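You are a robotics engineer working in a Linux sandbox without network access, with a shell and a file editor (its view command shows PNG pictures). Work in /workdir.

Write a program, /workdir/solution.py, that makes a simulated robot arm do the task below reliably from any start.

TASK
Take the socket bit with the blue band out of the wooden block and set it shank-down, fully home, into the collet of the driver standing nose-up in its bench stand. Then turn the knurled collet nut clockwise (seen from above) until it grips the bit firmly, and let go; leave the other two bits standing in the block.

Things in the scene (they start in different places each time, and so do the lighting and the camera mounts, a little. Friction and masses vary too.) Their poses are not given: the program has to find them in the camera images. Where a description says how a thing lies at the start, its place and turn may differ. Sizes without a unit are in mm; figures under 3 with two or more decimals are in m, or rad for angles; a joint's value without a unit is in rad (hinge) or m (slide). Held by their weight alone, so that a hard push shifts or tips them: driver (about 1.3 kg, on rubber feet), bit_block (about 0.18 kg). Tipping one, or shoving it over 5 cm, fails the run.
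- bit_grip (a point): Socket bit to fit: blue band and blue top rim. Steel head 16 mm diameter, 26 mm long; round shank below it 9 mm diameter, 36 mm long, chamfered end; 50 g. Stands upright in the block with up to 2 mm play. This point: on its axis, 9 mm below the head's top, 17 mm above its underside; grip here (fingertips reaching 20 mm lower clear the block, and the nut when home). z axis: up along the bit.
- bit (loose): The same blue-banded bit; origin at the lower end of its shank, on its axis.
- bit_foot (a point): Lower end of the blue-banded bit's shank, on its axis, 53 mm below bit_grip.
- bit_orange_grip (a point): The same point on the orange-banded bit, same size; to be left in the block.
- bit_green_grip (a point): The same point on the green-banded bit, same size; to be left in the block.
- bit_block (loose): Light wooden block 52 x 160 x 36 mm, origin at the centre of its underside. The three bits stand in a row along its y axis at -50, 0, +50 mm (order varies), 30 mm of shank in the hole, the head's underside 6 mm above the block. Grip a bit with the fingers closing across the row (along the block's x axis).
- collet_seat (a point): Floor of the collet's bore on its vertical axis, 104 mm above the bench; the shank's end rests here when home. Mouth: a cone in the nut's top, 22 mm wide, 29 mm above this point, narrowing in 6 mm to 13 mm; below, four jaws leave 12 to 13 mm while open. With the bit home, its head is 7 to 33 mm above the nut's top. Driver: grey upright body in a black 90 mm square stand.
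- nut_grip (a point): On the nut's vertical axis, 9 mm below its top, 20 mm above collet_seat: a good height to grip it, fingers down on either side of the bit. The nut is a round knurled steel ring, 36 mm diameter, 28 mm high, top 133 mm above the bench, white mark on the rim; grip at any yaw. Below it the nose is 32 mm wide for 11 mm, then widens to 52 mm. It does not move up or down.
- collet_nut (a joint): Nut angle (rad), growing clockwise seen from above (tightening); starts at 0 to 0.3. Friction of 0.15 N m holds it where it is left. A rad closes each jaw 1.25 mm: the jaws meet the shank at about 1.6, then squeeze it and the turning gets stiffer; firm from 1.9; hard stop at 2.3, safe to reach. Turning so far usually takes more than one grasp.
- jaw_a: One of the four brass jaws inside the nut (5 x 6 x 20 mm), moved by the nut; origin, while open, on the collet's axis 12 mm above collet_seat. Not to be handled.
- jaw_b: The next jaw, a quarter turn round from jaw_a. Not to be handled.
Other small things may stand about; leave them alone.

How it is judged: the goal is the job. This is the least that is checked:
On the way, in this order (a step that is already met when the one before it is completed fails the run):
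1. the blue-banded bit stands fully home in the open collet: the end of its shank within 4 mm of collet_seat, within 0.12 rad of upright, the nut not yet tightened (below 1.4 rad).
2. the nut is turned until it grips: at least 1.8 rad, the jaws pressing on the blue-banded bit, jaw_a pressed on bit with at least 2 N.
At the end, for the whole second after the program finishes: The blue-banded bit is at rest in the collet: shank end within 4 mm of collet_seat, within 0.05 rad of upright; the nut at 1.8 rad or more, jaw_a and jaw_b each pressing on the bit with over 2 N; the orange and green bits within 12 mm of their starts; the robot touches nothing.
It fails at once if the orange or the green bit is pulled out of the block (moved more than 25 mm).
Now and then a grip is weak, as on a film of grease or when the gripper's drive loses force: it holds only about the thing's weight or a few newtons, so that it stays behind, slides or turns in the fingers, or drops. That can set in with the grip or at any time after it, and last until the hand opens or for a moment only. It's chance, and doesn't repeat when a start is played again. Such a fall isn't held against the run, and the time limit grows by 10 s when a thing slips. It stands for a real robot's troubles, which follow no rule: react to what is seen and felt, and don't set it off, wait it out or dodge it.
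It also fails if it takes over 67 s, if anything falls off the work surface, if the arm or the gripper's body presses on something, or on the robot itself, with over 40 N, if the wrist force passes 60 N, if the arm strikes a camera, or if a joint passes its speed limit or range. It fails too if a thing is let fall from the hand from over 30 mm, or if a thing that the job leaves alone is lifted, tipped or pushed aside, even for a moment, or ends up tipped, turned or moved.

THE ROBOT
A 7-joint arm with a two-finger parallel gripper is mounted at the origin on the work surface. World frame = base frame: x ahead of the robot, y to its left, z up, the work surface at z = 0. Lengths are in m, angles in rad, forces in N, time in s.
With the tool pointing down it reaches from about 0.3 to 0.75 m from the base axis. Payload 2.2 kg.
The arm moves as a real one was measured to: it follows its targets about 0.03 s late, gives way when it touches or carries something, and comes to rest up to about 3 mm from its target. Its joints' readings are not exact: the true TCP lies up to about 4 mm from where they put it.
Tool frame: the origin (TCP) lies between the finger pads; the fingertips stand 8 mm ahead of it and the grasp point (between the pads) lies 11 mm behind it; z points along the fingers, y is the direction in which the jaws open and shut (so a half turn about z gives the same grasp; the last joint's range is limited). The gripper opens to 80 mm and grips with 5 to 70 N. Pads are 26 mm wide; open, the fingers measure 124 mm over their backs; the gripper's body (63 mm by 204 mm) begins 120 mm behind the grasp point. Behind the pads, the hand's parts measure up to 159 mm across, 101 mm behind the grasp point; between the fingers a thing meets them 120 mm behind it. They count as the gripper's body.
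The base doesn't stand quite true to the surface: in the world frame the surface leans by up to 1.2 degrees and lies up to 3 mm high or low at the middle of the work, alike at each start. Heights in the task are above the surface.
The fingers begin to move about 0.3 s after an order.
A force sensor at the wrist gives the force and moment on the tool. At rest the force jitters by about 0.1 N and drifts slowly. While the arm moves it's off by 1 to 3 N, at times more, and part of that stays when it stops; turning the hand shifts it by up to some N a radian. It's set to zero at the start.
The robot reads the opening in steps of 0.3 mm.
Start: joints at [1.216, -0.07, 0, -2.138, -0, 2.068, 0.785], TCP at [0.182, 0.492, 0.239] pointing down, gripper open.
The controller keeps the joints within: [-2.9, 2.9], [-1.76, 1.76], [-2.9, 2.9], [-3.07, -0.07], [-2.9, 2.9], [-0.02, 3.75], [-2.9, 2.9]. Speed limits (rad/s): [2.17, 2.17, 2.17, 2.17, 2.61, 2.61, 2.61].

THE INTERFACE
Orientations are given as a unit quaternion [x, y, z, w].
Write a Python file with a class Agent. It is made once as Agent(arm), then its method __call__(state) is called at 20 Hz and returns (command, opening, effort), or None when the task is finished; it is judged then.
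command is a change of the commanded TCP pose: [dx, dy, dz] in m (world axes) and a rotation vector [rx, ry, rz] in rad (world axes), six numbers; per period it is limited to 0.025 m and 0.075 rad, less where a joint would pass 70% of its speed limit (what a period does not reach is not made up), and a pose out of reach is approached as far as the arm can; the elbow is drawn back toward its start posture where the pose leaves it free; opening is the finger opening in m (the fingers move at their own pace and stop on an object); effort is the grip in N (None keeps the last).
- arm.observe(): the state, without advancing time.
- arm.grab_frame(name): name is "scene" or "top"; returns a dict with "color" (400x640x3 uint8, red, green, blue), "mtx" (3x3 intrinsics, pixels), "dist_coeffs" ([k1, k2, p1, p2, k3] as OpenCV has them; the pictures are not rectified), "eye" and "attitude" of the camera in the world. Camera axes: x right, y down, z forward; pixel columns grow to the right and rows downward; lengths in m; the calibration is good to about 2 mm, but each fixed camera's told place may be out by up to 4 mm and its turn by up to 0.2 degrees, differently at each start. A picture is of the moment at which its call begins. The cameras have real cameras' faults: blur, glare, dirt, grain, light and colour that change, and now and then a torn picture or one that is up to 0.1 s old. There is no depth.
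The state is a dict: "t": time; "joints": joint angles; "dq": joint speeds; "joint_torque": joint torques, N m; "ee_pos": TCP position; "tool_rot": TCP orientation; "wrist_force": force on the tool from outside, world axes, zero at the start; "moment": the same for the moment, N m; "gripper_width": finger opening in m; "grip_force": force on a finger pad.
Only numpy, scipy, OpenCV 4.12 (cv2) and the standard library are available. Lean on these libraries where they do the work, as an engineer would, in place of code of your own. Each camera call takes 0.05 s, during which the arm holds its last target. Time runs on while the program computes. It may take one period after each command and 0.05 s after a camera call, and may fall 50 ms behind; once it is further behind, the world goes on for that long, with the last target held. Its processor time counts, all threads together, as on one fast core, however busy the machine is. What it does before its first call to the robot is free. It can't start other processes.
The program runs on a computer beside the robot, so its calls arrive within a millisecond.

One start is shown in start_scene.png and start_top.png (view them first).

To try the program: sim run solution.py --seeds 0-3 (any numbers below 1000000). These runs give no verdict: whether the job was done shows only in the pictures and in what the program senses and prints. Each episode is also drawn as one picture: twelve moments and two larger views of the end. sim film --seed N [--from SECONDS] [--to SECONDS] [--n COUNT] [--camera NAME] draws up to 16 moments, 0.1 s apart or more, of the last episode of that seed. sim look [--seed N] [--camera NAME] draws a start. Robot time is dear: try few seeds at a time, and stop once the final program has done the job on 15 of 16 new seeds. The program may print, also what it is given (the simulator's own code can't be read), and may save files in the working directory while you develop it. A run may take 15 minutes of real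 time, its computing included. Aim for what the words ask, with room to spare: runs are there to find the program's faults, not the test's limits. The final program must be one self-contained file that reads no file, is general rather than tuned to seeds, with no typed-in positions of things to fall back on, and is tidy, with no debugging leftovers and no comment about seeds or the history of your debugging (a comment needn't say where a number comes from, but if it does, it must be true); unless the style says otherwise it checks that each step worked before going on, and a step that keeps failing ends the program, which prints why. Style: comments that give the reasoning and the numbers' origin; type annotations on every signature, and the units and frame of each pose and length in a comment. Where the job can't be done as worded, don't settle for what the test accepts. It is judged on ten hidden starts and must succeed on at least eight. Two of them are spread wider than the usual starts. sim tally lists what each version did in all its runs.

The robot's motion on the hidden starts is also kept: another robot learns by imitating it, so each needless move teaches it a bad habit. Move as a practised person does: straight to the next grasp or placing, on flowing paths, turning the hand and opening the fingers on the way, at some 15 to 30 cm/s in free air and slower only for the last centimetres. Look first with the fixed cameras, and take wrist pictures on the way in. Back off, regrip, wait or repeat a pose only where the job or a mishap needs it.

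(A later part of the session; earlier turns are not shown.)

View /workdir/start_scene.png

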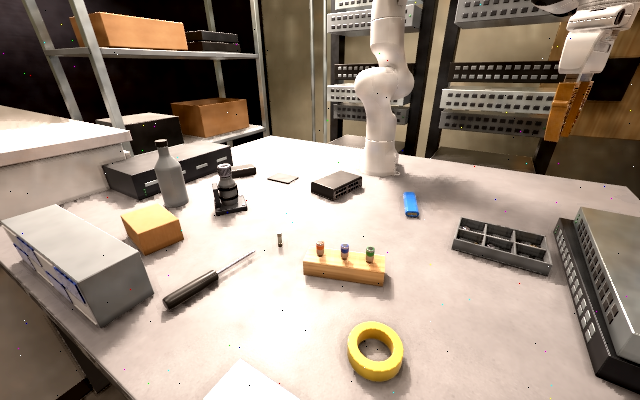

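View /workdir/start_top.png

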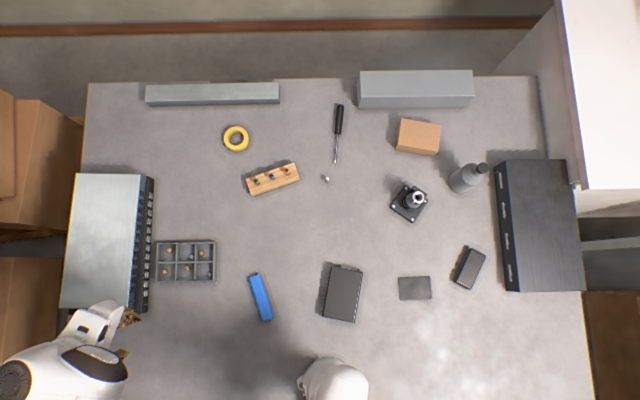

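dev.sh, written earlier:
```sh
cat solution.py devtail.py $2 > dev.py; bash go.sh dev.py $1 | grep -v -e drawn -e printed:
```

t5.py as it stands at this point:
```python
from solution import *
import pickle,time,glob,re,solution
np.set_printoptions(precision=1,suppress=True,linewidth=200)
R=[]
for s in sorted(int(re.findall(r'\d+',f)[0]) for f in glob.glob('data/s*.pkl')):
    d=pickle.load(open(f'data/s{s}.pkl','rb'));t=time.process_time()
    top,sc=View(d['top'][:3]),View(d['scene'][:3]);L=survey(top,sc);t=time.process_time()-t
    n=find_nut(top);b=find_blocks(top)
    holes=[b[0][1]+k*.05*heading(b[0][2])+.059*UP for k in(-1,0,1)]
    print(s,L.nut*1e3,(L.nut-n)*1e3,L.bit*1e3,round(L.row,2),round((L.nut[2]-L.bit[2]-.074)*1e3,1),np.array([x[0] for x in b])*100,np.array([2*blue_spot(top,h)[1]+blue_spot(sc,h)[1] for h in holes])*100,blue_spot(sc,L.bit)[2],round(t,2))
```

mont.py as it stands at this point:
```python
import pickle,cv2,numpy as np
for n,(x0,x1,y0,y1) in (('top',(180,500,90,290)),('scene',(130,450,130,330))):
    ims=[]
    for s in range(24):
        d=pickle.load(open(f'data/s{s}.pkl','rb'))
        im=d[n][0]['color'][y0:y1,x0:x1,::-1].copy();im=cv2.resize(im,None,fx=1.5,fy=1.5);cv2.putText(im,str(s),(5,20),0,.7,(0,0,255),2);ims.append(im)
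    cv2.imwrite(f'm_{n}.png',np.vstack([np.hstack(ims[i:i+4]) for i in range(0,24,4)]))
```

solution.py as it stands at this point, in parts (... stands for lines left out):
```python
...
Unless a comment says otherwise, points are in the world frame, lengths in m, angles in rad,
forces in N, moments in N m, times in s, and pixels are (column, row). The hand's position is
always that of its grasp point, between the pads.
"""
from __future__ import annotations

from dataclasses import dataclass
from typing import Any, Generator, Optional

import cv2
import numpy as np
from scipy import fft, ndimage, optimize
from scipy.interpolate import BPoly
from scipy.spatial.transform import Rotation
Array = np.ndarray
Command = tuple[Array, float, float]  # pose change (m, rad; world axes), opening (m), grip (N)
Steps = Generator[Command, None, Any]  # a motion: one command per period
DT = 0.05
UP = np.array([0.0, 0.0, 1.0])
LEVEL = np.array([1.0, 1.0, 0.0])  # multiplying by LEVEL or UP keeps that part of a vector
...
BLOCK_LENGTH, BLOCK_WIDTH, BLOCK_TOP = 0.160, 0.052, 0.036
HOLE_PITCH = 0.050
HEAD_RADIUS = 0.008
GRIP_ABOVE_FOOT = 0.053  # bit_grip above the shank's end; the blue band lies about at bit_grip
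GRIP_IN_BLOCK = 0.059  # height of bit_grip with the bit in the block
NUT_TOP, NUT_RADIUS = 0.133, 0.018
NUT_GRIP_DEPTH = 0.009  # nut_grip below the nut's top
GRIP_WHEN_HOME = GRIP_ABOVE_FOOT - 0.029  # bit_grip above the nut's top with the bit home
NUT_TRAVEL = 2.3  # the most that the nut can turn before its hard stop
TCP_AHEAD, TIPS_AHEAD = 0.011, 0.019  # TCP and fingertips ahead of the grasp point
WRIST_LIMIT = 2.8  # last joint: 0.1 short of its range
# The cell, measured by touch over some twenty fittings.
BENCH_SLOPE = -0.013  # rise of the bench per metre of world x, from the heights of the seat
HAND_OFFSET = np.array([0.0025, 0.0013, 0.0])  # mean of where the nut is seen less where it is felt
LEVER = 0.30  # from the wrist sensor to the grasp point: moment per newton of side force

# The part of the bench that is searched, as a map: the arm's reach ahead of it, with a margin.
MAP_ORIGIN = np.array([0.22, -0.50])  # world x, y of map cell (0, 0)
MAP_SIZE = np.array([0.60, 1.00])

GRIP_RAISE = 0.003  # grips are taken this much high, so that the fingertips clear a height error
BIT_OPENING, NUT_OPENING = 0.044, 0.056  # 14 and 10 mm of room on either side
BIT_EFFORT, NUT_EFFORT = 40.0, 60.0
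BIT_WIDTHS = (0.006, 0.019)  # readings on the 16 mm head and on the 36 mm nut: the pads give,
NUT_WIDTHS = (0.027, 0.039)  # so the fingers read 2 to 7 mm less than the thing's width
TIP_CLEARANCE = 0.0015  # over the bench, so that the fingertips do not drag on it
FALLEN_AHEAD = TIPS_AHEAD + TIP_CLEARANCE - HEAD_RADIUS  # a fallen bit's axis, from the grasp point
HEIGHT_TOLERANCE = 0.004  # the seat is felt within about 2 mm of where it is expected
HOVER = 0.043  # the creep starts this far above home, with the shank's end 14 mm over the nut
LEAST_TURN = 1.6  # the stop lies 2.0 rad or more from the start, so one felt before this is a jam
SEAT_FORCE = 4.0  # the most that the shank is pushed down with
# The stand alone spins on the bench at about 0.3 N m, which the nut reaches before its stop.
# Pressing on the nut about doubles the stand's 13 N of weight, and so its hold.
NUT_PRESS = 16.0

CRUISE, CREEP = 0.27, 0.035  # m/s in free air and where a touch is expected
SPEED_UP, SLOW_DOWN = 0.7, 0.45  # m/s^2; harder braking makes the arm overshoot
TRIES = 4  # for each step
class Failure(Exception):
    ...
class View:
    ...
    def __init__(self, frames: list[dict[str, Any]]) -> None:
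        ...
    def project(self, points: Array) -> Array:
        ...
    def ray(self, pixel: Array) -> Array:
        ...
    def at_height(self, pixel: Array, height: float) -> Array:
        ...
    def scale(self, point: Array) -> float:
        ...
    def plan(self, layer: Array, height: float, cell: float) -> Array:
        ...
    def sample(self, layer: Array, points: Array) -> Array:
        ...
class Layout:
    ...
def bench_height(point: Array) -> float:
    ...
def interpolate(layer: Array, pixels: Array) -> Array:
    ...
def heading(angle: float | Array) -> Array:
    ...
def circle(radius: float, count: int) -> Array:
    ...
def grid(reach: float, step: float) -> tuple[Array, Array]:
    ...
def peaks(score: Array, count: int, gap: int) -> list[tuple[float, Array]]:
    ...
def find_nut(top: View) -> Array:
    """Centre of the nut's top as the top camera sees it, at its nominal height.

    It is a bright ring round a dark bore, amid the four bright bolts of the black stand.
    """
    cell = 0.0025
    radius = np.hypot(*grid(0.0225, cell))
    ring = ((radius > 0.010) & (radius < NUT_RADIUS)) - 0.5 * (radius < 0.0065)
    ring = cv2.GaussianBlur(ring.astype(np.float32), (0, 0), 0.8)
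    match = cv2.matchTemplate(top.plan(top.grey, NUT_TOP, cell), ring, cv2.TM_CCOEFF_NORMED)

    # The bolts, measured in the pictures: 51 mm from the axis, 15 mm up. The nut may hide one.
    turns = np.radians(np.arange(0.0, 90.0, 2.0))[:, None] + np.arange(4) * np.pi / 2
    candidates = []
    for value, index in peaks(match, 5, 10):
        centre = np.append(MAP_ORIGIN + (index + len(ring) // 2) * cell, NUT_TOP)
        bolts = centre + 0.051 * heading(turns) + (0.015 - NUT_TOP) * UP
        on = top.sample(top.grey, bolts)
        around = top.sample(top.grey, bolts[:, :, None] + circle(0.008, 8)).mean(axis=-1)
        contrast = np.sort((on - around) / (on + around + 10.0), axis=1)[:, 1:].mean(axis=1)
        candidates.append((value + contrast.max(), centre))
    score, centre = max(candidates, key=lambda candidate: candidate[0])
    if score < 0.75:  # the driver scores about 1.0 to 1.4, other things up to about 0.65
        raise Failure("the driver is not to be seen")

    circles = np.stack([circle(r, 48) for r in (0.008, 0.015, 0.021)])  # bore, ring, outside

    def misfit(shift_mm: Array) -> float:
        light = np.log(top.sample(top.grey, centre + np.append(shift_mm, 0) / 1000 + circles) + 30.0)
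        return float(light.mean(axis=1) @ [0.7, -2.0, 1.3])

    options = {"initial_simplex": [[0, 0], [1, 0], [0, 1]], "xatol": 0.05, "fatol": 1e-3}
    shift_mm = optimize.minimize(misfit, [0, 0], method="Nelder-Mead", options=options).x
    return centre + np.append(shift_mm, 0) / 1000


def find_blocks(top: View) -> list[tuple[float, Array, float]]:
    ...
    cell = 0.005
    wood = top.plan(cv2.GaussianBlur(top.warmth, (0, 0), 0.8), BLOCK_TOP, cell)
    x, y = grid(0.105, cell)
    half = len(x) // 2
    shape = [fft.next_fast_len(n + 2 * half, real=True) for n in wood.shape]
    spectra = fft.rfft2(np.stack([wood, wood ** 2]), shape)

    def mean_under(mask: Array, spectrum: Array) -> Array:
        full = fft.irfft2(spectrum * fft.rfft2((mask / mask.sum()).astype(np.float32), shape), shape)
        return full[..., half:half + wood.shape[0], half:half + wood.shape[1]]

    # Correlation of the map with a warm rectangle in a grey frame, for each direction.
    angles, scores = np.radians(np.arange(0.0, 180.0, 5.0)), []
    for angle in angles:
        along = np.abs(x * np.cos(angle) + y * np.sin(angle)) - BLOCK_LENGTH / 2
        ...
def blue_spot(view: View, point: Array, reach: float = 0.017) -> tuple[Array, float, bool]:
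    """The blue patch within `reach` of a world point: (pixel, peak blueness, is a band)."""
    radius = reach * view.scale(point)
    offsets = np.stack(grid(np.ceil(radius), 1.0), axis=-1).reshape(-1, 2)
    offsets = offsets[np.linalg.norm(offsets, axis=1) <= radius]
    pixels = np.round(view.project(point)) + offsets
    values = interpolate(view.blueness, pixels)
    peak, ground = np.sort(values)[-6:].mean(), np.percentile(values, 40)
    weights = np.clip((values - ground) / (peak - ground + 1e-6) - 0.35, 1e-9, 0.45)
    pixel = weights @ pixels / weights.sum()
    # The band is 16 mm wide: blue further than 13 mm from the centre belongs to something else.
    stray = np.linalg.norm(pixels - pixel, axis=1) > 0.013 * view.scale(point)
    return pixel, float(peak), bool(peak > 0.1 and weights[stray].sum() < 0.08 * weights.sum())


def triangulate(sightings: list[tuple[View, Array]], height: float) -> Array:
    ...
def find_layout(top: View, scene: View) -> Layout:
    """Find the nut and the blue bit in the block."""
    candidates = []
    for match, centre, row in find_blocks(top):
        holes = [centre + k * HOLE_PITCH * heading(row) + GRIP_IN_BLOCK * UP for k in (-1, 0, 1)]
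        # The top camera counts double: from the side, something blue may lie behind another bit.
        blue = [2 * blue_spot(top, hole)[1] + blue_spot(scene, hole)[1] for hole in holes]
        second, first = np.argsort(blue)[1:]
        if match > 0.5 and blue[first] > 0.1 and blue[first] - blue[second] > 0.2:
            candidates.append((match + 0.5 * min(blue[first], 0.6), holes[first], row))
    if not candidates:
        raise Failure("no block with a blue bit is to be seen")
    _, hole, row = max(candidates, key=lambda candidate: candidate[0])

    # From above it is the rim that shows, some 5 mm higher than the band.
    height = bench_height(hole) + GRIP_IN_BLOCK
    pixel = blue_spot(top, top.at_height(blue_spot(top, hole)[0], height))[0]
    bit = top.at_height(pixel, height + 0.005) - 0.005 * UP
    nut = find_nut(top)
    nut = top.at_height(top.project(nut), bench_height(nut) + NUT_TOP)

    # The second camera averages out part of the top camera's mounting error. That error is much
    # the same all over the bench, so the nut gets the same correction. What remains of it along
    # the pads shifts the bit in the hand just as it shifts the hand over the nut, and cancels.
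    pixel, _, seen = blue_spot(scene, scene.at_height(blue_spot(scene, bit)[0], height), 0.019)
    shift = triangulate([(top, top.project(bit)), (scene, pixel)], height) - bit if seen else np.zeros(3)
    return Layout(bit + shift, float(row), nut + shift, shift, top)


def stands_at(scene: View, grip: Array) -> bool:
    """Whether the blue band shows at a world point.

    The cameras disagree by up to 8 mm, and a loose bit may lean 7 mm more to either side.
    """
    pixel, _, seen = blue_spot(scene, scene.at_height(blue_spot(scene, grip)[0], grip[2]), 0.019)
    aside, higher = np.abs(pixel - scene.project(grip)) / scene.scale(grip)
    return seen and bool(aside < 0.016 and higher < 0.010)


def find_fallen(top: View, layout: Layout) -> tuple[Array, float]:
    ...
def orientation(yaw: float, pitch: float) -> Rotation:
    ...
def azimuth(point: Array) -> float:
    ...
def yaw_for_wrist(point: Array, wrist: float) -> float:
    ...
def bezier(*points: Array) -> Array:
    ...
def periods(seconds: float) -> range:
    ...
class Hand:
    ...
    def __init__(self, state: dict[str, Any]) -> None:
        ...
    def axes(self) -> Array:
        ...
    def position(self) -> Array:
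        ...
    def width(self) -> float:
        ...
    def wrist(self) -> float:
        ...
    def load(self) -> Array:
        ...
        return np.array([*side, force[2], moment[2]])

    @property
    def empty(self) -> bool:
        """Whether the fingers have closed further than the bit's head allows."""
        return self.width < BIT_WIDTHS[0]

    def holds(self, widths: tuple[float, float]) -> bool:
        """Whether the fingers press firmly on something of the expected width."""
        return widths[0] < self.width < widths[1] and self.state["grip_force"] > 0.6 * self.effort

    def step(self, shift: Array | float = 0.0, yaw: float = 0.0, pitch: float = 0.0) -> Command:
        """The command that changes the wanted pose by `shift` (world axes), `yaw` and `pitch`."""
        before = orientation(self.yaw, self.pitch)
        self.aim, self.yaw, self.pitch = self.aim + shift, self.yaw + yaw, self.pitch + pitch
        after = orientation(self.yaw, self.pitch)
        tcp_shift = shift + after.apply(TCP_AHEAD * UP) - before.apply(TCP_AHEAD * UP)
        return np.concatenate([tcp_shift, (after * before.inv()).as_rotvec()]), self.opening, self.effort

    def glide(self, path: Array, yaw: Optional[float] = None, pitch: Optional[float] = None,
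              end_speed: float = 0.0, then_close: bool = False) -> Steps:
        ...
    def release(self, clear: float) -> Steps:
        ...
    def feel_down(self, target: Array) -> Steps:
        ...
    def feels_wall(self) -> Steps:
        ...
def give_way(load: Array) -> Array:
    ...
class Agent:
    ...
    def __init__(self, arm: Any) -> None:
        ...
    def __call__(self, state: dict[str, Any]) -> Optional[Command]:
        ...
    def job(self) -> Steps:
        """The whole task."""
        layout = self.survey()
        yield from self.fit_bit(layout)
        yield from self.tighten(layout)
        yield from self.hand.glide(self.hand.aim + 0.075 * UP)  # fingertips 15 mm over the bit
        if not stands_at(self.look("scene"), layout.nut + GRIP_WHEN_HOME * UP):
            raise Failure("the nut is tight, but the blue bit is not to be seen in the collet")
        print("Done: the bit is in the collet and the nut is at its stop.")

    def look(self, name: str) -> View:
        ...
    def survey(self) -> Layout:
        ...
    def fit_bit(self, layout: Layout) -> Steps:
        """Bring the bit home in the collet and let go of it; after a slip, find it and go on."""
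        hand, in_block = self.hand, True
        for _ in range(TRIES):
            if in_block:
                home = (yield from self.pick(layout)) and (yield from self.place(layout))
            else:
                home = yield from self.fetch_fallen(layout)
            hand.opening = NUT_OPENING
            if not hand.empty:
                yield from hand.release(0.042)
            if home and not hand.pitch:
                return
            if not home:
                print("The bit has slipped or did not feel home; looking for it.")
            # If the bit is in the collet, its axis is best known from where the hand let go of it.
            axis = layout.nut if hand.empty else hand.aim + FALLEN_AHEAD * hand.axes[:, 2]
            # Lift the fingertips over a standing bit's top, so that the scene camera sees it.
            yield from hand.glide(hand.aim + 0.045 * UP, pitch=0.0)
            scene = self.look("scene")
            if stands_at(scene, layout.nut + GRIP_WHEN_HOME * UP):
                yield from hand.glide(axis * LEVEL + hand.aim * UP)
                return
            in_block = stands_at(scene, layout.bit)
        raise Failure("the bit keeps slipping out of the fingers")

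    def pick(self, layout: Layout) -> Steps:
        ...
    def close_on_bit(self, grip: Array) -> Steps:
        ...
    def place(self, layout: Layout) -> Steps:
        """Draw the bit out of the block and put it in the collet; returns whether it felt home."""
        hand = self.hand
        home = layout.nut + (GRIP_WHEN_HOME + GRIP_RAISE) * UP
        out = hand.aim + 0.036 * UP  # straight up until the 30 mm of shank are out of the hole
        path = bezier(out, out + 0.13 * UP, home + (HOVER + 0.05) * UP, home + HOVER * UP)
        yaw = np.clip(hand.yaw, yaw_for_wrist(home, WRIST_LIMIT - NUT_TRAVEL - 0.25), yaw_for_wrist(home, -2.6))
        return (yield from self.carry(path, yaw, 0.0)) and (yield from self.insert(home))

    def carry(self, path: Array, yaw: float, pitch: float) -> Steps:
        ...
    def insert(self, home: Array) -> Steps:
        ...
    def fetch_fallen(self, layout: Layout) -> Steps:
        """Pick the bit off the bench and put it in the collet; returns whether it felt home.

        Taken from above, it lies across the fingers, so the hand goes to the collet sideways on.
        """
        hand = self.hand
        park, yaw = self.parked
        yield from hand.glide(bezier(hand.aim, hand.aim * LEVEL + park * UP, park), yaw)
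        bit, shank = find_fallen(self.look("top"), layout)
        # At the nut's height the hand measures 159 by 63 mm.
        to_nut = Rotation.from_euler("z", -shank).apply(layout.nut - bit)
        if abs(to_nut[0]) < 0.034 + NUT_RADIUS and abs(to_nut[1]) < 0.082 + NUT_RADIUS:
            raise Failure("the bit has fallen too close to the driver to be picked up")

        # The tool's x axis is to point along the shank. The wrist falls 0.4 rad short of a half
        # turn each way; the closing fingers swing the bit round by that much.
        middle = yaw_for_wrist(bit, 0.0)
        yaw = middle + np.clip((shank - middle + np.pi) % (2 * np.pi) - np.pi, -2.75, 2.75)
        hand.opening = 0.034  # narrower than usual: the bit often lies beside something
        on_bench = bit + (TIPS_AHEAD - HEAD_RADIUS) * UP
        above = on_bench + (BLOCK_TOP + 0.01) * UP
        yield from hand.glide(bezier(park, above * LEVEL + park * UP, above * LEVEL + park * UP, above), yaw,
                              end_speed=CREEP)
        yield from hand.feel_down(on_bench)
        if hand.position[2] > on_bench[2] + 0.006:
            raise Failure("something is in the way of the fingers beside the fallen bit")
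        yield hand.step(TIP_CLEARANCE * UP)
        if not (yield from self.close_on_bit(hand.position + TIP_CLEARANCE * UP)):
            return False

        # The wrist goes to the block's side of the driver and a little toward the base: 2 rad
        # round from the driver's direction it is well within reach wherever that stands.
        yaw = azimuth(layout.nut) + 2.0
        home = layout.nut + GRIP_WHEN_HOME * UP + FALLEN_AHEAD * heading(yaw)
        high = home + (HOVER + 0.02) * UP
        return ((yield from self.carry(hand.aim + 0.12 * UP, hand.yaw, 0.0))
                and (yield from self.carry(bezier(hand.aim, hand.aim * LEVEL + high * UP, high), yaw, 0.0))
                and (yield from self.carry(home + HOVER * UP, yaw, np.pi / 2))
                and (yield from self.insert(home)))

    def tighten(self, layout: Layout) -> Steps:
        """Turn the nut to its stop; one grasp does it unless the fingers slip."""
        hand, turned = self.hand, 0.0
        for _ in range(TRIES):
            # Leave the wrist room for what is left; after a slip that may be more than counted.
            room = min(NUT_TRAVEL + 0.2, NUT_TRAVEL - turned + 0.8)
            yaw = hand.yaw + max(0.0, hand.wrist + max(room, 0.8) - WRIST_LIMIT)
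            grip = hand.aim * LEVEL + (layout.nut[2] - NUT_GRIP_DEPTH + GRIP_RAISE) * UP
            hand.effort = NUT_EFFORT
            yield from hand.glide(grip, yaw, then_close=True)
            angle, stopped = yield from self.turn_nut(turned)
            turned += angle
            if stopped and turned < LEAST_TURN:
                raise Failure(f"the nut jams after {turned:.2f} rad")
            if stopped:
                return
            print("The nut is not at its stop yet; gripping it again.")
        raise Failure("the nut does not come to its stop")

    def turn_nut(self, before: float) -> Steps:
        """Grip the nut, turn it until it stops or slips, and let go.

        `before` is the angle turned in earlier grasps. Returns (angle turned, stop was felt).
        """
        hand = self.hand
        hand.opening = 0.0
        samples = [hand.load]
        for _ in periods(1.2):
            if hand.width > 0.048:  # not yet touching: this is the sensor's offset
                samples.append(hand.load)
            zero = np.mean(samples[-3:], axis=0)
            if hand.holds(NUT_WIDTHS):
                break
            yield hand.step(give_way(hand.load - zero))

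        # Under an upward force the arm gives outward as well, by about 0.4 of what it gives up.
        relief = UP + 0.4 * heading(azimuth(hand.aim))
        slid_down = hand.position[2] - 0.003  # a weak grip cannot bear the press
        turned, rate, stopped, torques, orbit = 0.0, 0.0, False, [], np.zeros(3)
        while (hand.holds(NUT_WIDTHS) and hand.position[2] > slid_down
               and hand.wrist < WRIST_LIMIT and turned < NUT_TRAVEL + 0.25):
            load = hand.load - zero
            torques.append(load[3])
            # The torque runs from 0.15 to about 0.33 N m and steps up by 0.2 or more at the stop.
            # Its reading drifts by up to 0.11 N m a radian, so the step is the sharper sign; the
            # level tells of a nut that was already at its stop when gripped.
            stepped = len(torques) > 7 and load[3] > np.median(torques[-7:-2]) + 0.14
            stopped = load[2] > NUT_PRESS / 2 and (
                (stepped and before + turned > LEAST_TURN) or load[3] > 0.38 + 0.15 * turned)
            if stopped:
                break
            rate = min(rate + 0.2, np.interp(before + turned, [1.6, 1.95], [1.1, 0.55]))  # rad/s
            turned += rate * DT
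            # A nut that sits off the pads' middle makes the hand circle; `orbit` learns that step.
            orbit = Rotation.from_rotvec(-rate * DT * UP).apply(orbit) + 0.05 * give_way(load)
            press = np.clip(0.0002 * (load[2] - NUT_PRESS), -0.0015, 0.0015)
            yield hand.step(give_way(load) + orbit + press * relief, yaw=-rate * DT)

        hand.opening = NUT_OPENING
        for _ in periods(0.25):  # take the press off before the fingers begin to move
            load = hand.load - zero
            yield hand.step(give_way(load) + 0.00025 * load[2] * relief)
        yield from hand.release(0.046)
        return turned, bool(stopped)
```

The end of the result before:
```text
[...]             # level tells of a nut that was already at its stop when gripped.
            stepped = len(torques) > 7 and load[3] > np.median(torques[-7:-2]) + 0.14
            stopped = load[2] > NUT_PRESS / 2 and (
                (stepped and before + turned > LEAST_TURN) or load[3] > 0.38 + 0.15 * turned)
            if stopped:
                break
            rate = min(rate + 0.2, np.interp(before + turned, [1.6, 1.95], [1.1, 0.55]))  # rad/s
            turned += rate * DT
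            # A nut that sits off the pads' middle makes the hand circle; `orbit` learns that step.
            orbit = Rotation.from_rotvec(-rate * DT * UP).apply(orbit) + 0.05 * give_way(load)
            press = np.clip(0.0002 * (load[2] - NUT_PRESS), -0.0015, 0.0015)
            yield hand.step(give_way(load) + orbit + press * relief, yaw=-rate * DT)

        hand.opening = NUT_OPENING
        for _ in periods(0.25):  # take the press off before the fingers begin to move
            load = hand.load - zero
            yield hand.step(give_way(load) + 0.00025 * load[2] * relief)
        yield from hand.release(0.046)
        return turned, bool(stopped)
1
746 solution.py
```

```bash
cd /workdir; sed 's/    if score < 0.75:/    print("   score",np.round(sorted(c[0] for c in candidates)[-2:],2),end="")\n    if score < 0.75:/' solution.py > tmp_s.py; cat > t7.py <<'E'
from tmp_s import *
import pickle,glob,re
np.set_printoptions(precision=2,suppress=True,linewidth=200)
ims=[]
for s in sorted(int(re.findall(r'\d+',f)[0]) for f in glob.glob('data/s*.pkl')):
    d=pickle.load(open(f'data/s{s}.pkl','rb'))
    top,sc=View(d['top'][:3]),View(d['scene'][:3]);L=find_layout(top,sc)
    print(' ',s,'bit %.2f empty nut %.2f'%(blue_spot(sc,L.bit)[1],blue_spot(sc,L.nut+.024*UP)[1]))
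    if s in(119,128):
        c=L.bit if s==119 else L.nut+.024*UP;u=np.round(sc.project(c)).astype(int);h=16
        ims.append(cv2.resize(sc.image[u[1]-h:u[1]+h,u[0]-h:u[0]+h,::-1].astype(np.uint8),None,fx=12,fy=12,interpolation=0))
        ims.append(cv2.resize(np.dstack([np.clip(sc.blueness[u[1]-h:u[1]+h,u[0]-h:u[0]+h]*300+128,0,255)]*3).astype(np.uint8),None,fx=12,fy=12,interpolation=0))
cv2.imwrite('o0.png',np.hstack(ims))
E
python3 t7.py
```

View /workdir/o0.png

```text
   score [0.62 1.24]  0 bit 0.61 empty nut 0.06
   score [0.48 1.2 ]  1 bit 0.54 empty nut 0.09
   score [0.62 1.28]  2 bit 0.64 empty nut -0.06
   score [0.55 1.25]  3 bit 0.56 empty nut 0.00
   score [0.55 1.05]  4 bit 0.53 empty nut 0.03
   score [0.51 1.22]  5 bit 0.61 empty nut 0.05
   score [0.54 1.26]  6 bit 0.48 empty nut 0.02
   score [0.62 1.31]  7 bit 0.83 empty nut 0.00
   score [0.49 1.31]  8 bit 0.87 empty nut 0.01
   score [0.53 1.21]  9 bit 1.10 empty nut 0.07
   score [0.56 1.12]  10 bit 0.57 empty nut 0.04
   score [0.48 1.03]  11 bit 0.74 empty nut 0.03
   score [0.5  1.38]  12 bit 0.27 empty nut 0.01
   score [0.61 1.24]  13 bit 0.56 empty nut 0.03
   score [0.55 1.09]  14 bit 0.71 empty nut 0.10
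   score [0.59 1.35]  15 bit 0.79 empty nut 0.05
   score [0.52 1.23]  16 bit 0.43 empty nut 0.06
   score [0.59 1.1 ]  17 bit 0.53 empty nut 0.01
   score [0.46 1.09]  18 bit 0.59 empty nut -0.01
   score [0.53 1.26]  19 bit 0.61 empty nut 0.07
   score [0.55 1.13]  20 bit 1.19 empty nut 0.04
   score [0.64 1.29]  21 bit 0.63 empty nut 0.02
   score [0.62 1.27]  22 bit 0.56 empty nut 0.01
   score [0.52 1.28]  23 bit 0.85 empty nut 0.02
   score [0.57 1.24]  100 bit 0.64 empty nut 0.61
   score [0.53 1.27]  101 bit 1.41 empty nut 0.03
   score [0.53 1.28]  102 bit 0.91 empty nut 0.05
   score [0.49 0.96]  103 bit 0.47 empty nut 0.00
   score [0.54 1.17]  104 bit 0.97 empty nut 0.27
   score [0.52 1.24]  105 bit 0.65 empty nut 0.03
   score [0.61 1.18]  106 bit 0.59 empty nut 0.05
   score [0.55 1.26]  107 bit 0.56 empty nut 0.02
   score [0.53 1.21]  108 bit 0.65 empty nut 0.12
   score [0.55 1.35]  109 bit 0.57 empty nut 0.04
   score [0.56 1.23]  110 bit 0.47 empty nut 0.07
   score [0.51 1.16]  111 bit 0.75 empty nut 0.04
   score [0.49 1.23]  112 bit 0.68 empty nut 0.01
   score [0.57 1.16]  113 bit 0.60 empty nut 0.07
   score [0.57 1.23]  114 bit 0.78 empty nut 0.03
   score [0.56 1.04]  115 bit 0.62 empty nut 0.03
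   score [0.54 1.14]  116 bit 0.64 empty nut -0.01
   score [0.54 1.22]  117 bit 0.67 empty nut 0.05
   score [0.55 1.14]  118 bit 0.40 empty nut -0.02
   score [0.53 1.24]  119 bit 0.42 empty nut 0.13
   score [0.45 1.18]  120 bit 0.68 empty nut 0.19
   score [0.48 1.17]  121 bit 0.64 empty nut 0.08
   score [0.54 1.13]  122 bit 0.54 empty nut 0.09
   score [0.5  1.02]  123 bit 0.46 empty nut 0.01
   score [0.51 1.2 ]  124 bit 0.38 empty nut 0.09
   score [0.57 1.12]  125 bit 0.67 empty nut 0.02
   score [0.54 1.27]  126 bit 0.69 empty nut 0.03
   score [0.6  1.24]  127 bit 0.74 empty nut 0.04
   score [0.5  1.14]  128 bit 0.41 empty nut 0.25
   score [0.5  0.84]  129 bit 0.82 empty nut 0.04
   score [0.54 1.26]  130 bit 0.27 empty nut 0.00
   score [0.5  1.28]  131 bit 0.62 empty nut 0.04
```

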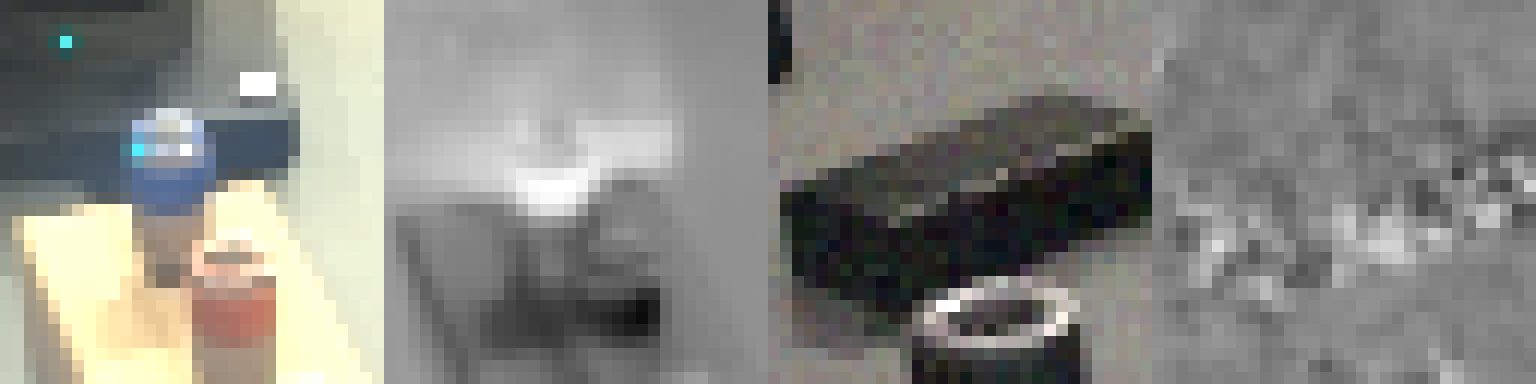

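```bash
cd /workdir; python3 - <<'E'
s=open('solution.py').read()
def rep(a,b):
    global s
    assert s.count(a)==1,a
    s=s.replace(a,b)
def cut(a,b,new=''):
    global s
    i=s.index(a);j=s.index(b,i) if b else len(s);s=s[:i]+new+s[j:]
s=s.replace("key=lambda candidate: candidate[0]","key=itemgetter(0)")
rep("from typing import","from operator import itemgetter\nfrom typing import")
rep("if score < 0.75:  # the driver scores about 1.0 to 1.4, other things up to about 0.65","if score < 0.7:  # the driver scores about 0.85 to 1.4, other things up to about 0.65")
rep("bool(peak > 0.1 and weights[stray].sum() < 0.08 * weights.sum())","bool(peak > BAND_BLUE and weights[stray].sum() < 0.08 * weights.sum())")
rep("MAP_SIZE = np.array([0.60, 1.00])\n","MAP_SIZE = np.array([0.60, 1.00])\nBAND_BLUE = 0.2  # from the side the band's blueness (see View) is 0.27 or more, the bench's near 0\n")
cut("def stands_at","    The cameras disagree",'''def shows_in_collet(scene: View, layout: Layout) -> bool:
    """Whether the blue band shows where it should with the bit home.

''')
rep('''    pixel, _, seen = blue_spot(scene, scene.at_height(blue_spot(scene, grip)[0], grip[2]), 0.019)
''','''    grip = layout.nut + GRIP_WHEN_HOME * UP
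    pixel, _, seen = blue_spot(scene, scene.at_height(blue_spot(scene, grip)[0], grip[2]), 0.019)
''')
rep('stands_at(self.look("scene"), layout.nut + GRIP_WHEN_HOME * UP)','shows_in_collet(self.look("scene"), layout)')
cut("        hand, in_block = self.hand, True","            hand.opening = NUT_OPENING\n            if not hand.empty",'''        hand, in_block = self.hand, True
        for _ in range(TRIES):
            if in_block:
                held = yield from self.pick(layout)
                in_block = not hand.empty  # fingers that meet prove the hole empty
                home = held and (yield from self.place(layout))
            else:
                home = yield from self.fetch_fallen(layout)
''')
cut('''            scene = self.look("scene")
            if stands_at''',"        raise Failure(\"the bit keeps",'''            # Glare can look blue, but the bit can only stand in a hole that it was lost over.
            scene = self.look("scene")
            if hand.is_over(layout.nut) and shows_in_collet(scene, layout):
                yield from hand.glide(axis * LEVEL + hand.aim * UP)
                return
            in_block = in_block and hand.is_over(layout.bit) and blue_spot(scene, layout.bit)[1] > BAND_BLUE
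''')
rep('''    def holds(self''','''    def is_over(self, point: Array) -> bool:
        """Whether the hand is above a world point, to the 50 mm it moves before a loss shows."""
        return bool(np.linalg.norm((self.aim - point) * LEVEL) < 0.05)

    def holds(self''')
rep('''            if stopped and turned < LEAST_TURN:
                raise Failure(f"the nut jams after {turned:.2f} rad")
            if stopped:
''','''            if stopped and turned > LEAST_TURN:
''')
rep('raise Failure("the nut does not come to its stop")','raise Failure(f"the nut does not come to its stop ({turned:.2f} rad turned)")')
rep("0.38 + 0.15 * turned","0.35 + 0.15 * turned")
rep("The torque runs from 0.15 to about 0.33 N m and steps up by 0.2 or more at the stop.","The torque runs from 0.15 up to about 0.3 N m and steps up by 0.2 or so at the stop.")
rep("which the nut reaches before its stop","which the nut can reach before its stop")
rep('''            room = min(NUT_TRAVEL + 0.2, NUT_TRAVEL - turned + 0.8)
            yaw = hand.yaw + max(0.0, hand.wrist + max(room, 0.8) - WRIST_LIMIT)''','''            room = np.clip(NUT_TRAVEL - turned + 0.8, 0.8, NUT_TRAVEL + 0.1)
            yaw = hand.yaw + max(0.0, hand.wrist + room - WRIST_LIMIT)''')
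rep('''        yaw = np.clip(hand.yaw, yaw_for_wrist(home, WRIST_LIMIT - NUT_TRAVEL - 0.25), yaw_for_wrist(home, -2.6))
''','''        # Keep the yaw if that leaves the wrist room to turn the nut all the way in one grasp.
        most = WRIST_LIMIT - NUT_TRAVEL - 0.25
        yaw = np.clip(hand.yaw, yaw_for_wrist(home, most), yaw_for_wrist(home, 0.2 - WRIST_LIMIT))
''')
rep('''        """The command that changes the wanted pose by''','''        """The command that changes the wanted pose by''')
rep('''            if hand.width > 0.048:''','''            if hand.width > 0.048:''')
rep('''        """Turn the nut to its stop; one grasp does it unless the fingers slip."""''','''        """Turn the nut to its stop, the open hand starting above it.

        The stop is safe to reach and can be felt, which the angle at which the jaws grip firmly
        cannot. One grasp does it unless the fingers slip.
        """''')
rep('''        return ((yield from self.carry(hand.aim + 0.12''','''        # Up past the height of the nut, over to the driver, and only then onto the side.
        return ((yield from self.carry(hand.aim + 0.14''')
rep('''    def mean_under(mask: Array, spectrum: Array) -> Array:
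''','''    def mean_under(mask: Array, spectrum: Array) -> Array:
        """For each cell, the mean of the transformed maps under a mask centred on it."""
''')
rep('''    def misfit(shift_mm: Array) -> float:
''','''    def misfit(shift_mm: Array) -> float:
        """Low when the circles, shifted in world x and y, lie dark, bright, dark."""
''')
open('solution.py','w').write(s)
E
python3 -c "import solution"; grep -n stands_at solution.py; sim run solution.py --seeds 1000-1007 | grep -v printed:
```

```text
seed 1000: ran (14.1 s)
  peaks (forces smoothed over 0.04 s; joint_speed as a share of its limit): {'wrist_N': 16.18, 'joint_speed': 0.43}
    Done: the bit is in the collet and the nut is at its stop.
seed 1001: ran (13.6 s)
  peaks (forces smoothed over 0.04 s; joint_speed as a share of its limit): {'wrist_N': 16.58, 'joint_speed': 0.43}
    Done: the bit is in the collet and the nut is at its stop.
seed 1002: ran (14.15 s)
  peaks (forces smoothed over 0.04 s; joint_speed as a share of its limit): {'wrist_N': 16.68, 'joint_speed': 0.42}
    Done: the bit is in the collet and the nut is at its stop.
seed 1003: ran (13.75 s)
  peaks (forces smoothed over 0.04 s; joint_speed as a share of its limit): {'wrist_N': 17.23, 'joint_speed': 0.42}
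    Done: the bit is in the collet and the nut is at its stop.
seed 1004: ran (14.4 s)
  peaks (forces smoothed over 0.04 s; joint_speed as a share of its limit): {'wrist_N': 16.13, 'joint_speed': 0.43}
    Done: the bit is in the collet and the nut is at its stop.
seed 1005: ran (14.05 s)
  peaks (forces smoothed over 0.04 s; joint_speed as a share of its limit): {'wrist_N': 16.45, 'joint_speed': 0.43}
    Done: the bit is in the collet and the nut is at its stop.
seed 1006: ran (13.4 s, 0.05 s of it while the program computed)
  peaks (forces smoothed over 0.04 s; joint_speed as a share of its limit): {'wrist_N': 16.7, 'joint_speed': 0.43}
    Done: the bit is in the collet and the nut is at its stop.
seed 1007: ran (13.55 s)
  peaks (forces smoothed over 0.04 s; joint_speed as a share of its limit): {'wrist_N': 16.37, 'joint_speed': 0.43}
    Done: the bit is in the collet and the nut is at its stop.
seed 1000 drawn, picture: /workdir/pics/film_113_1000.png
seed 1001 drawn, picture: /workdir/pics/film_113_1001.png
seed 1002 drawn, picture: /workdir/pics/film_113_1002.png
seed 1003 drawn, picture: /workdir/pics/film_113_1003.png
seed 1004 drawn, picture: /workdir/pics/film_113_1004.png
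seed 1005 drawn, picture: /workdir/pics/film_113_1005.png
seed 1006 drawn, picture: /workdir/pics/film_113_1006.png
seed 1007 drawn, picture: /workdir/pics/film_113_1007.png
8 run
```

```bash
cd /workdir; cat > ends.py <<'E'
import cv2,sys,glob,numpy as np
t=[]
for f in sys.argv[1:]:
    im=cv2.imread(f);a=cv2.resize(im[70:170,70:230],(400,250),interpolation=cv2.INTER_CUBIC);b=cv2.resize(im[815:1015,740:1060],(400,250),interpolation=cv2.INTER_CUBIC)
    cv2.putText(a,f[-8:-4],(5,20),0,.7,(0,0,255),2);t.append(np.hstack([a,b]))
cv2.imwrite('o0.png',np.vstack([np.hstack(t[i:i+2]) for i in range(0,len(t),2)]))
E
python3 ends.py pics/film_113_100?.png; bash dev.sh 30-31 f_stay.py; bash dev.sh 32-34 f_drop.py
```

View /workdir/o0.png

```text
seed 30: ran (18.0 s, 0.05 s of it while the program computed)
  peaks (forces smoothed over 0.04 s; joint_speed as a share of its limit): {'wrist_N': 15.85, 'joint_speed': 0.42}
    weak at 38
    The bit has slipped or did not feel home; looking for it.
    The nut is not at its stop yet; gripping it again.
    Done: the bit is in the collet and the nut is at its stop.
seed 31: ran (18.5 s)
  peaks (forces smoothed over 0.04 s; joint_speed as a share of its limit): {'wrist_N': 17.16, 'joint_speed': 0.41}
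    weak at 38
    The bit has slipped or did not feel home; looking for it.
    The nut is not at its stop yet; gripping it again.
    Done: the bit is in the collet and the nut is at its stop.
2 run
seed 32: ran (31.05 s)
  peaks (forces smoothed over 0.04 s; joint_speed as a share of its limit): {'wrist_N': 16.22, 'joint_speed': 0.59}
    forced drop 7 3.6
    The bit has slipped or did not feel home; looking for it.
    The bit has slipped or did not feel home; looking for it.
    Done: the bit is in the collet and the nut is at its stop.
seed 33: ran (30.65 s)
  peaks (forces smoothed over 0.04 s; joint_speed as a share of its limit): {'wrist_N': 16.39, 'joint_speed': 0.53}
    forced drop 6 3.85
    The bit has slipped or did not feel home; looking for it.
    Done: the bit is in the collet and the nut is at its stop.
seed 34: ran (33.35 s)
  peaks (forces smoothed over 0.04 s; joint_speed as a share of its limit): {'wrist_N': 15.71, 'joint_speed': 0.63}
    forced drop 15 4.35
    The bit has slipped or did not feel home; looking for it.
    Done: the bit is in the collet and the nut is at its stop.
3 run
```

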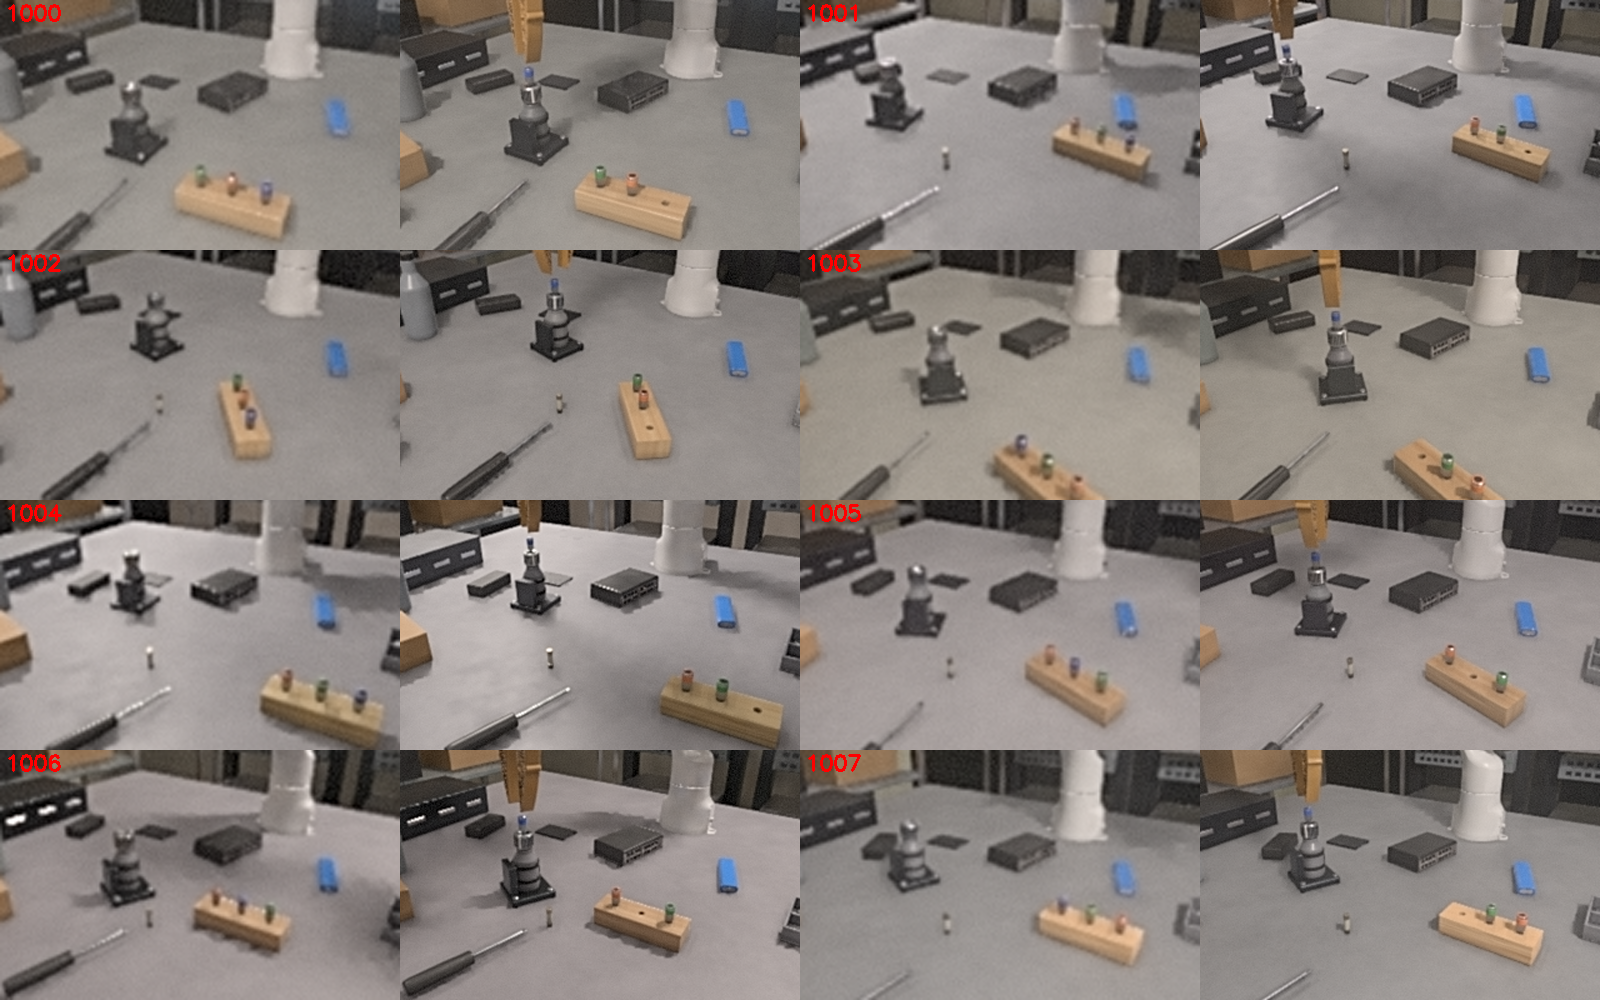

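```bash
cd /workdir; sim run solution.py --seeds 1008-1015 > fin.log; grep -v -e printed: -e drawn fin.log; python3 ends.py $(grep -o '/workdir/pics/film.*png' fin.log); python3 - <<'E'
from solution import *
import pickle
for s in range(24,35):
    log,pics=pickle.load(open(f'data/r{s}.pkl','rb'));L=find_layout(View(pics[0][2]),View(pics[1][2]));s0=View(pics[1][2]);sc=View(pics[-1][2]);g=L.nut+GRIP_WHEN_HOME*UP
    e=(blue_spot(sc,g,.019)[0]-sc.project(g))/sc.scale(g)-(blue_spot(s0,L.bit,.019)[0]-s0.project(L.bit))/s0.scale(L.bit)
    print(s,np.round(e*1e3,1))
E
sim tally | tail -8
```

View /workdir/o0.png

```text
seed 1008: ran (13.45 s)
  peaks (forces smoothed over 0.04 s; joint_speed as a share of its limit): {'wrist_N': 17.17, 'joint_speed': 0.43}
    Done: the bit is in the collet and the nut is at its stop.
seed 1009: ran (14.45 s, 0.05 s of it while the program computed)
  peaks (forces smoothed over 0.04 s; joint_speed as a share of its limit): {'wrist_N': 16.76, 'joint_speed': 0.42}
    Done: the bit is in the collet and the nut is at its stop.
seed 1010: ran (13.87 s, 0.07 s of it while the program computed)
  peaks (forces smoothed over 0.04 s; joint_speed as a share of its limit): {'wrist_N': 16.11, 'joint_speed': 0.43}
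    Done: the bit is in the collet and the nut is at its stop.
seed 1011: ran (13.4 s)
  peaks (forces smoothed over 0.04 s; joint_speed as a share of its limit): {'wrist_N': 16.54, 'joint_speed': 0.43}
    Done: the bit is in the collet and the nut is at its stop.
seed 1012: ran (14.15 s)
  peaks (forces smoothed over 0.04 s; joint_speed as a share of its limit): {'wrist_N': 17.05, 'joint_speed': 0.42}
    Done: the bit is in the collet and the nut is at its stop.
seed 1013: ran (14.15 s)
  peaks (forces smoothed over 0.04 s; joint_speed as a share of its limit): {'wrist_N': 16.45, 'joint_speed': 0.41}
    Done: the bit is in the collet and the nut is at its stop.
seed 1014: ran (14.3 s)
  peaks (forces smoothed over 0.04 s; joint_speed as a share of its limit): {'wrist_N': 16.93, 'joint_speed': 0.53}
    Done: the bit is in the collet and the nut is at its stop.
seed 1015: ran (13.67 s, 0.07 s of it while the program computed)
  peaks (forces smoothed over 0.04 s; joint_speed as a share of its limit): {'wrist_N': 16.67, 'joint_speed': 0.51}
    Done: the bit is in the collet and the nut is at its stop.
8 run
24 [ 0.  -0.5]
25 [ 2.2 -1.8]
26 [-2.9 -3. ]
27 [1.3 1. ]
28 [ 0.4 -1.5]
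29 [ 0.9 -0.8]
30 [-0.  -2.6]
31 [ 1.6 -0.9]
32 [-0.3 -1.4]
33 [-0.1  1.5]
34 [-0.3 -2.3]
version 10, dev.py: 3 runs, on seeds 10-12; peak wrist force 17 N, highest fall 7 mm, largest shift of a thing to be left alone 5 mm
version 11, dev.py: 3 runs, on seeds 12-14; peak wrist force 17 N, highest fall 9 mm, largest shift of a thing to be left alone 1 mm
version 12, dev.py: 3 runs, on seeds 21-23; peak wrist force 17 N, highest fall 0 mm, largest shift of a thing to be left alone 0 mm
version 13, dev.py: 6 runs, on seeds 24-29; peak wrist force 18 N, highest fall 0 mm, largest shift of a thing to be left alone 4 mm
version 14, cap.py: 32 runs, on seeds 100-131; peak wrist force 0 N, highest fall 0 mm, largest shift of a thing to be left alone 0 mm
version 15, solution.py as it stands: 16 runs, on seeds 1000-1015; peak wrist force 17 N, highest fall 0 mm, largest shift of a thing to be left alone 4 mm
version 16, dev.py: 2 runs, on seeds 30-31; peak wrist force 17 N, highest fall 1 mm, largest shift of a thing to be left alone 4 mm
version 17, dev.py: 3 runs, on seeds 32-34; peak wrist force 16 N, highest fall 104 mm, largest shift of a thing to be left alone 1 mm
```

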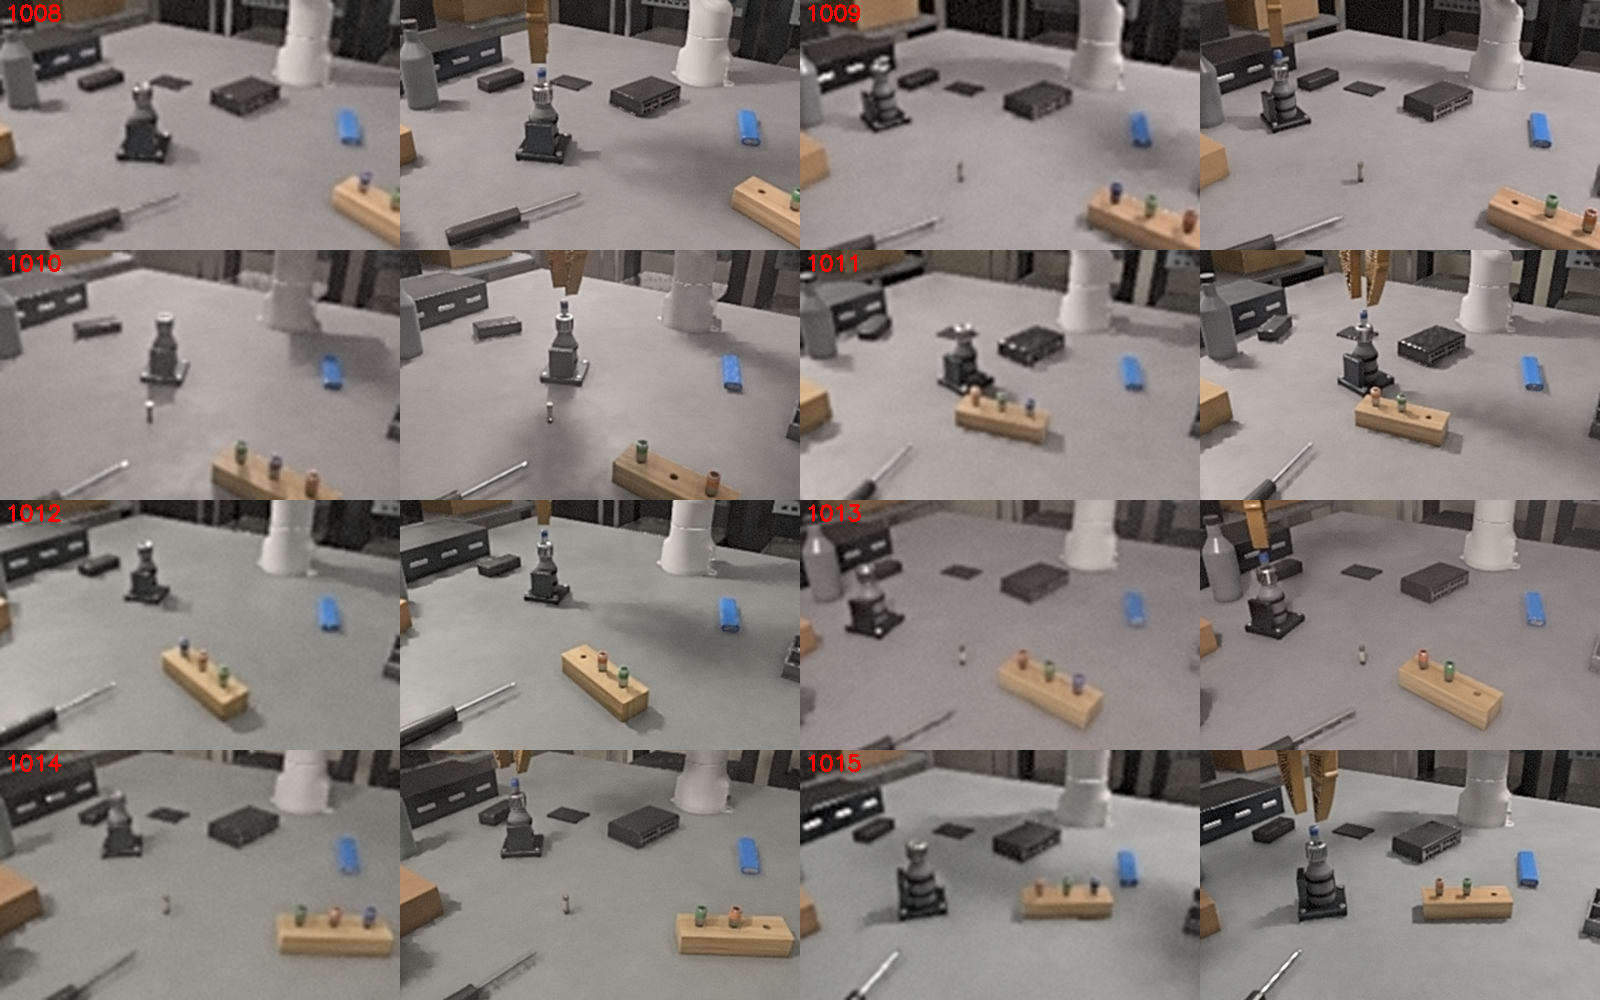

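```bash
cd /workdir; sim tally | head -12; python3 - <<'E'
from solution import *
import pickle
t=[]
for s in range(24,32):
    log,pics=pickle.load(open(f'data/r{s}.pkl','rb'));a=View(pics[1][2]).grey;b=View(pics[-1][2]).grey
    d=np.log(a+15)-np.log(b+15);d-=cv2.blur(d,(41,41))
    t.append(cv2.resize(np.clip(128+200*d,0,255).astype(np.uint8)[120:340,110:490],None,fx=1.3,fy=1.3))
cv2.imwrite('o0.png',np.vstack([np.hstack(t[:4]),np.hstack(t[4:])]))
E
```

View /workdir/o0.png

```text
versions 1-5: 34 runs
version 6, dev.py: 12 runs, on seeds 9-20; peak wrist force 17 N, highest fall 0 mm, largest shift of a thing to be left alone 9 mm
version 7, dev.py: 6 runs, on seeds 0-5; peak wrist force 5 N, highest fall 123 mm, largest shift of a thing to be left alone 29 mm
version 8, dev.py: 3 runs, on seeds 0-2; peak wrist force 17 N, highest fall 131 mm, largest shift of a thing to be left alone 3 mm
version 9, dev.py: 3 runs, on seeds 6-8; peak wrist force 17 N, highest fall 1 mm, largest shift of a thing to be left alone 2 mm
version 10, dev.py: 3 runs, on seeds 10-12; peak wrist force 17 N, highest fall 7 mm, largest shift of a thing to be left alone 5 mm
version 11, dev.py: 3 runs, on seeds 12-14; peak wrist force 17 N, highest fall 9 mm, largest shift of a thing to be left alone 1 mm
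version 12, dev.py: 3 runs, on seeds 21-23; peak wrist force 17 N, highest fall 0 mm, largest shift of a thing to be left alone 0 mm
version 13, dev.py: 6 runs, on seeds 24-29; peak wrist force 18 N, highest fall 0 mm, largest shift of a thing to be left alone 4 mm
version 14, cap.py: 32 runs, on seeds 100-131; peak wrist force 0 N, highest fall 0 mm, largest shift of a thing to be left alone 0 mm
version 15, solution.py as it stands: 16 runs, on seeds 1000-1015; peak wrist force 17 N, highest fall 0 mm, largest shift of a thing to be left alone 4 mm
version 16, dev.py: 2 runs, on seeds 30-31; peak wrist force 17 N, highest fall 1 mm, largest shift of a thing to be left alone 4 mm
```

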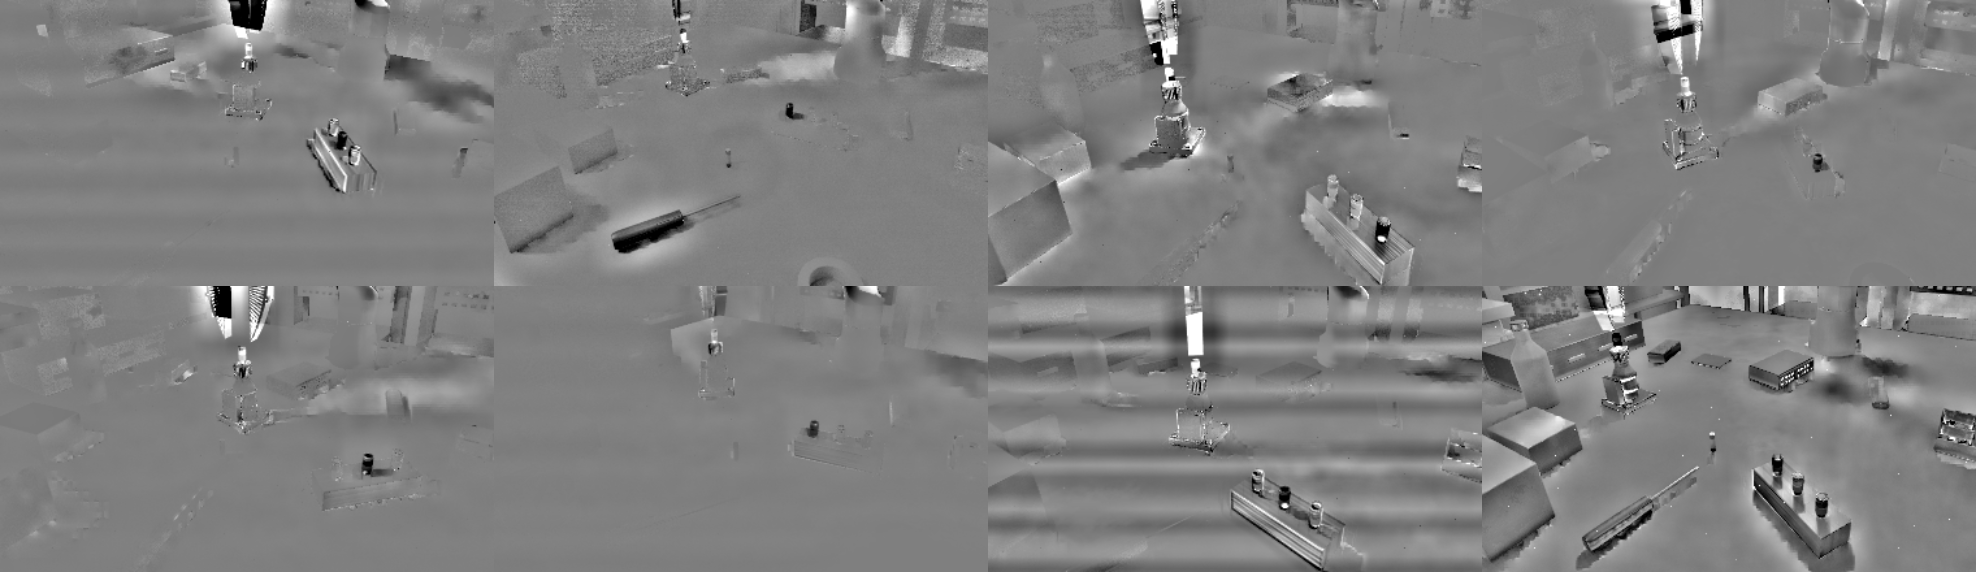

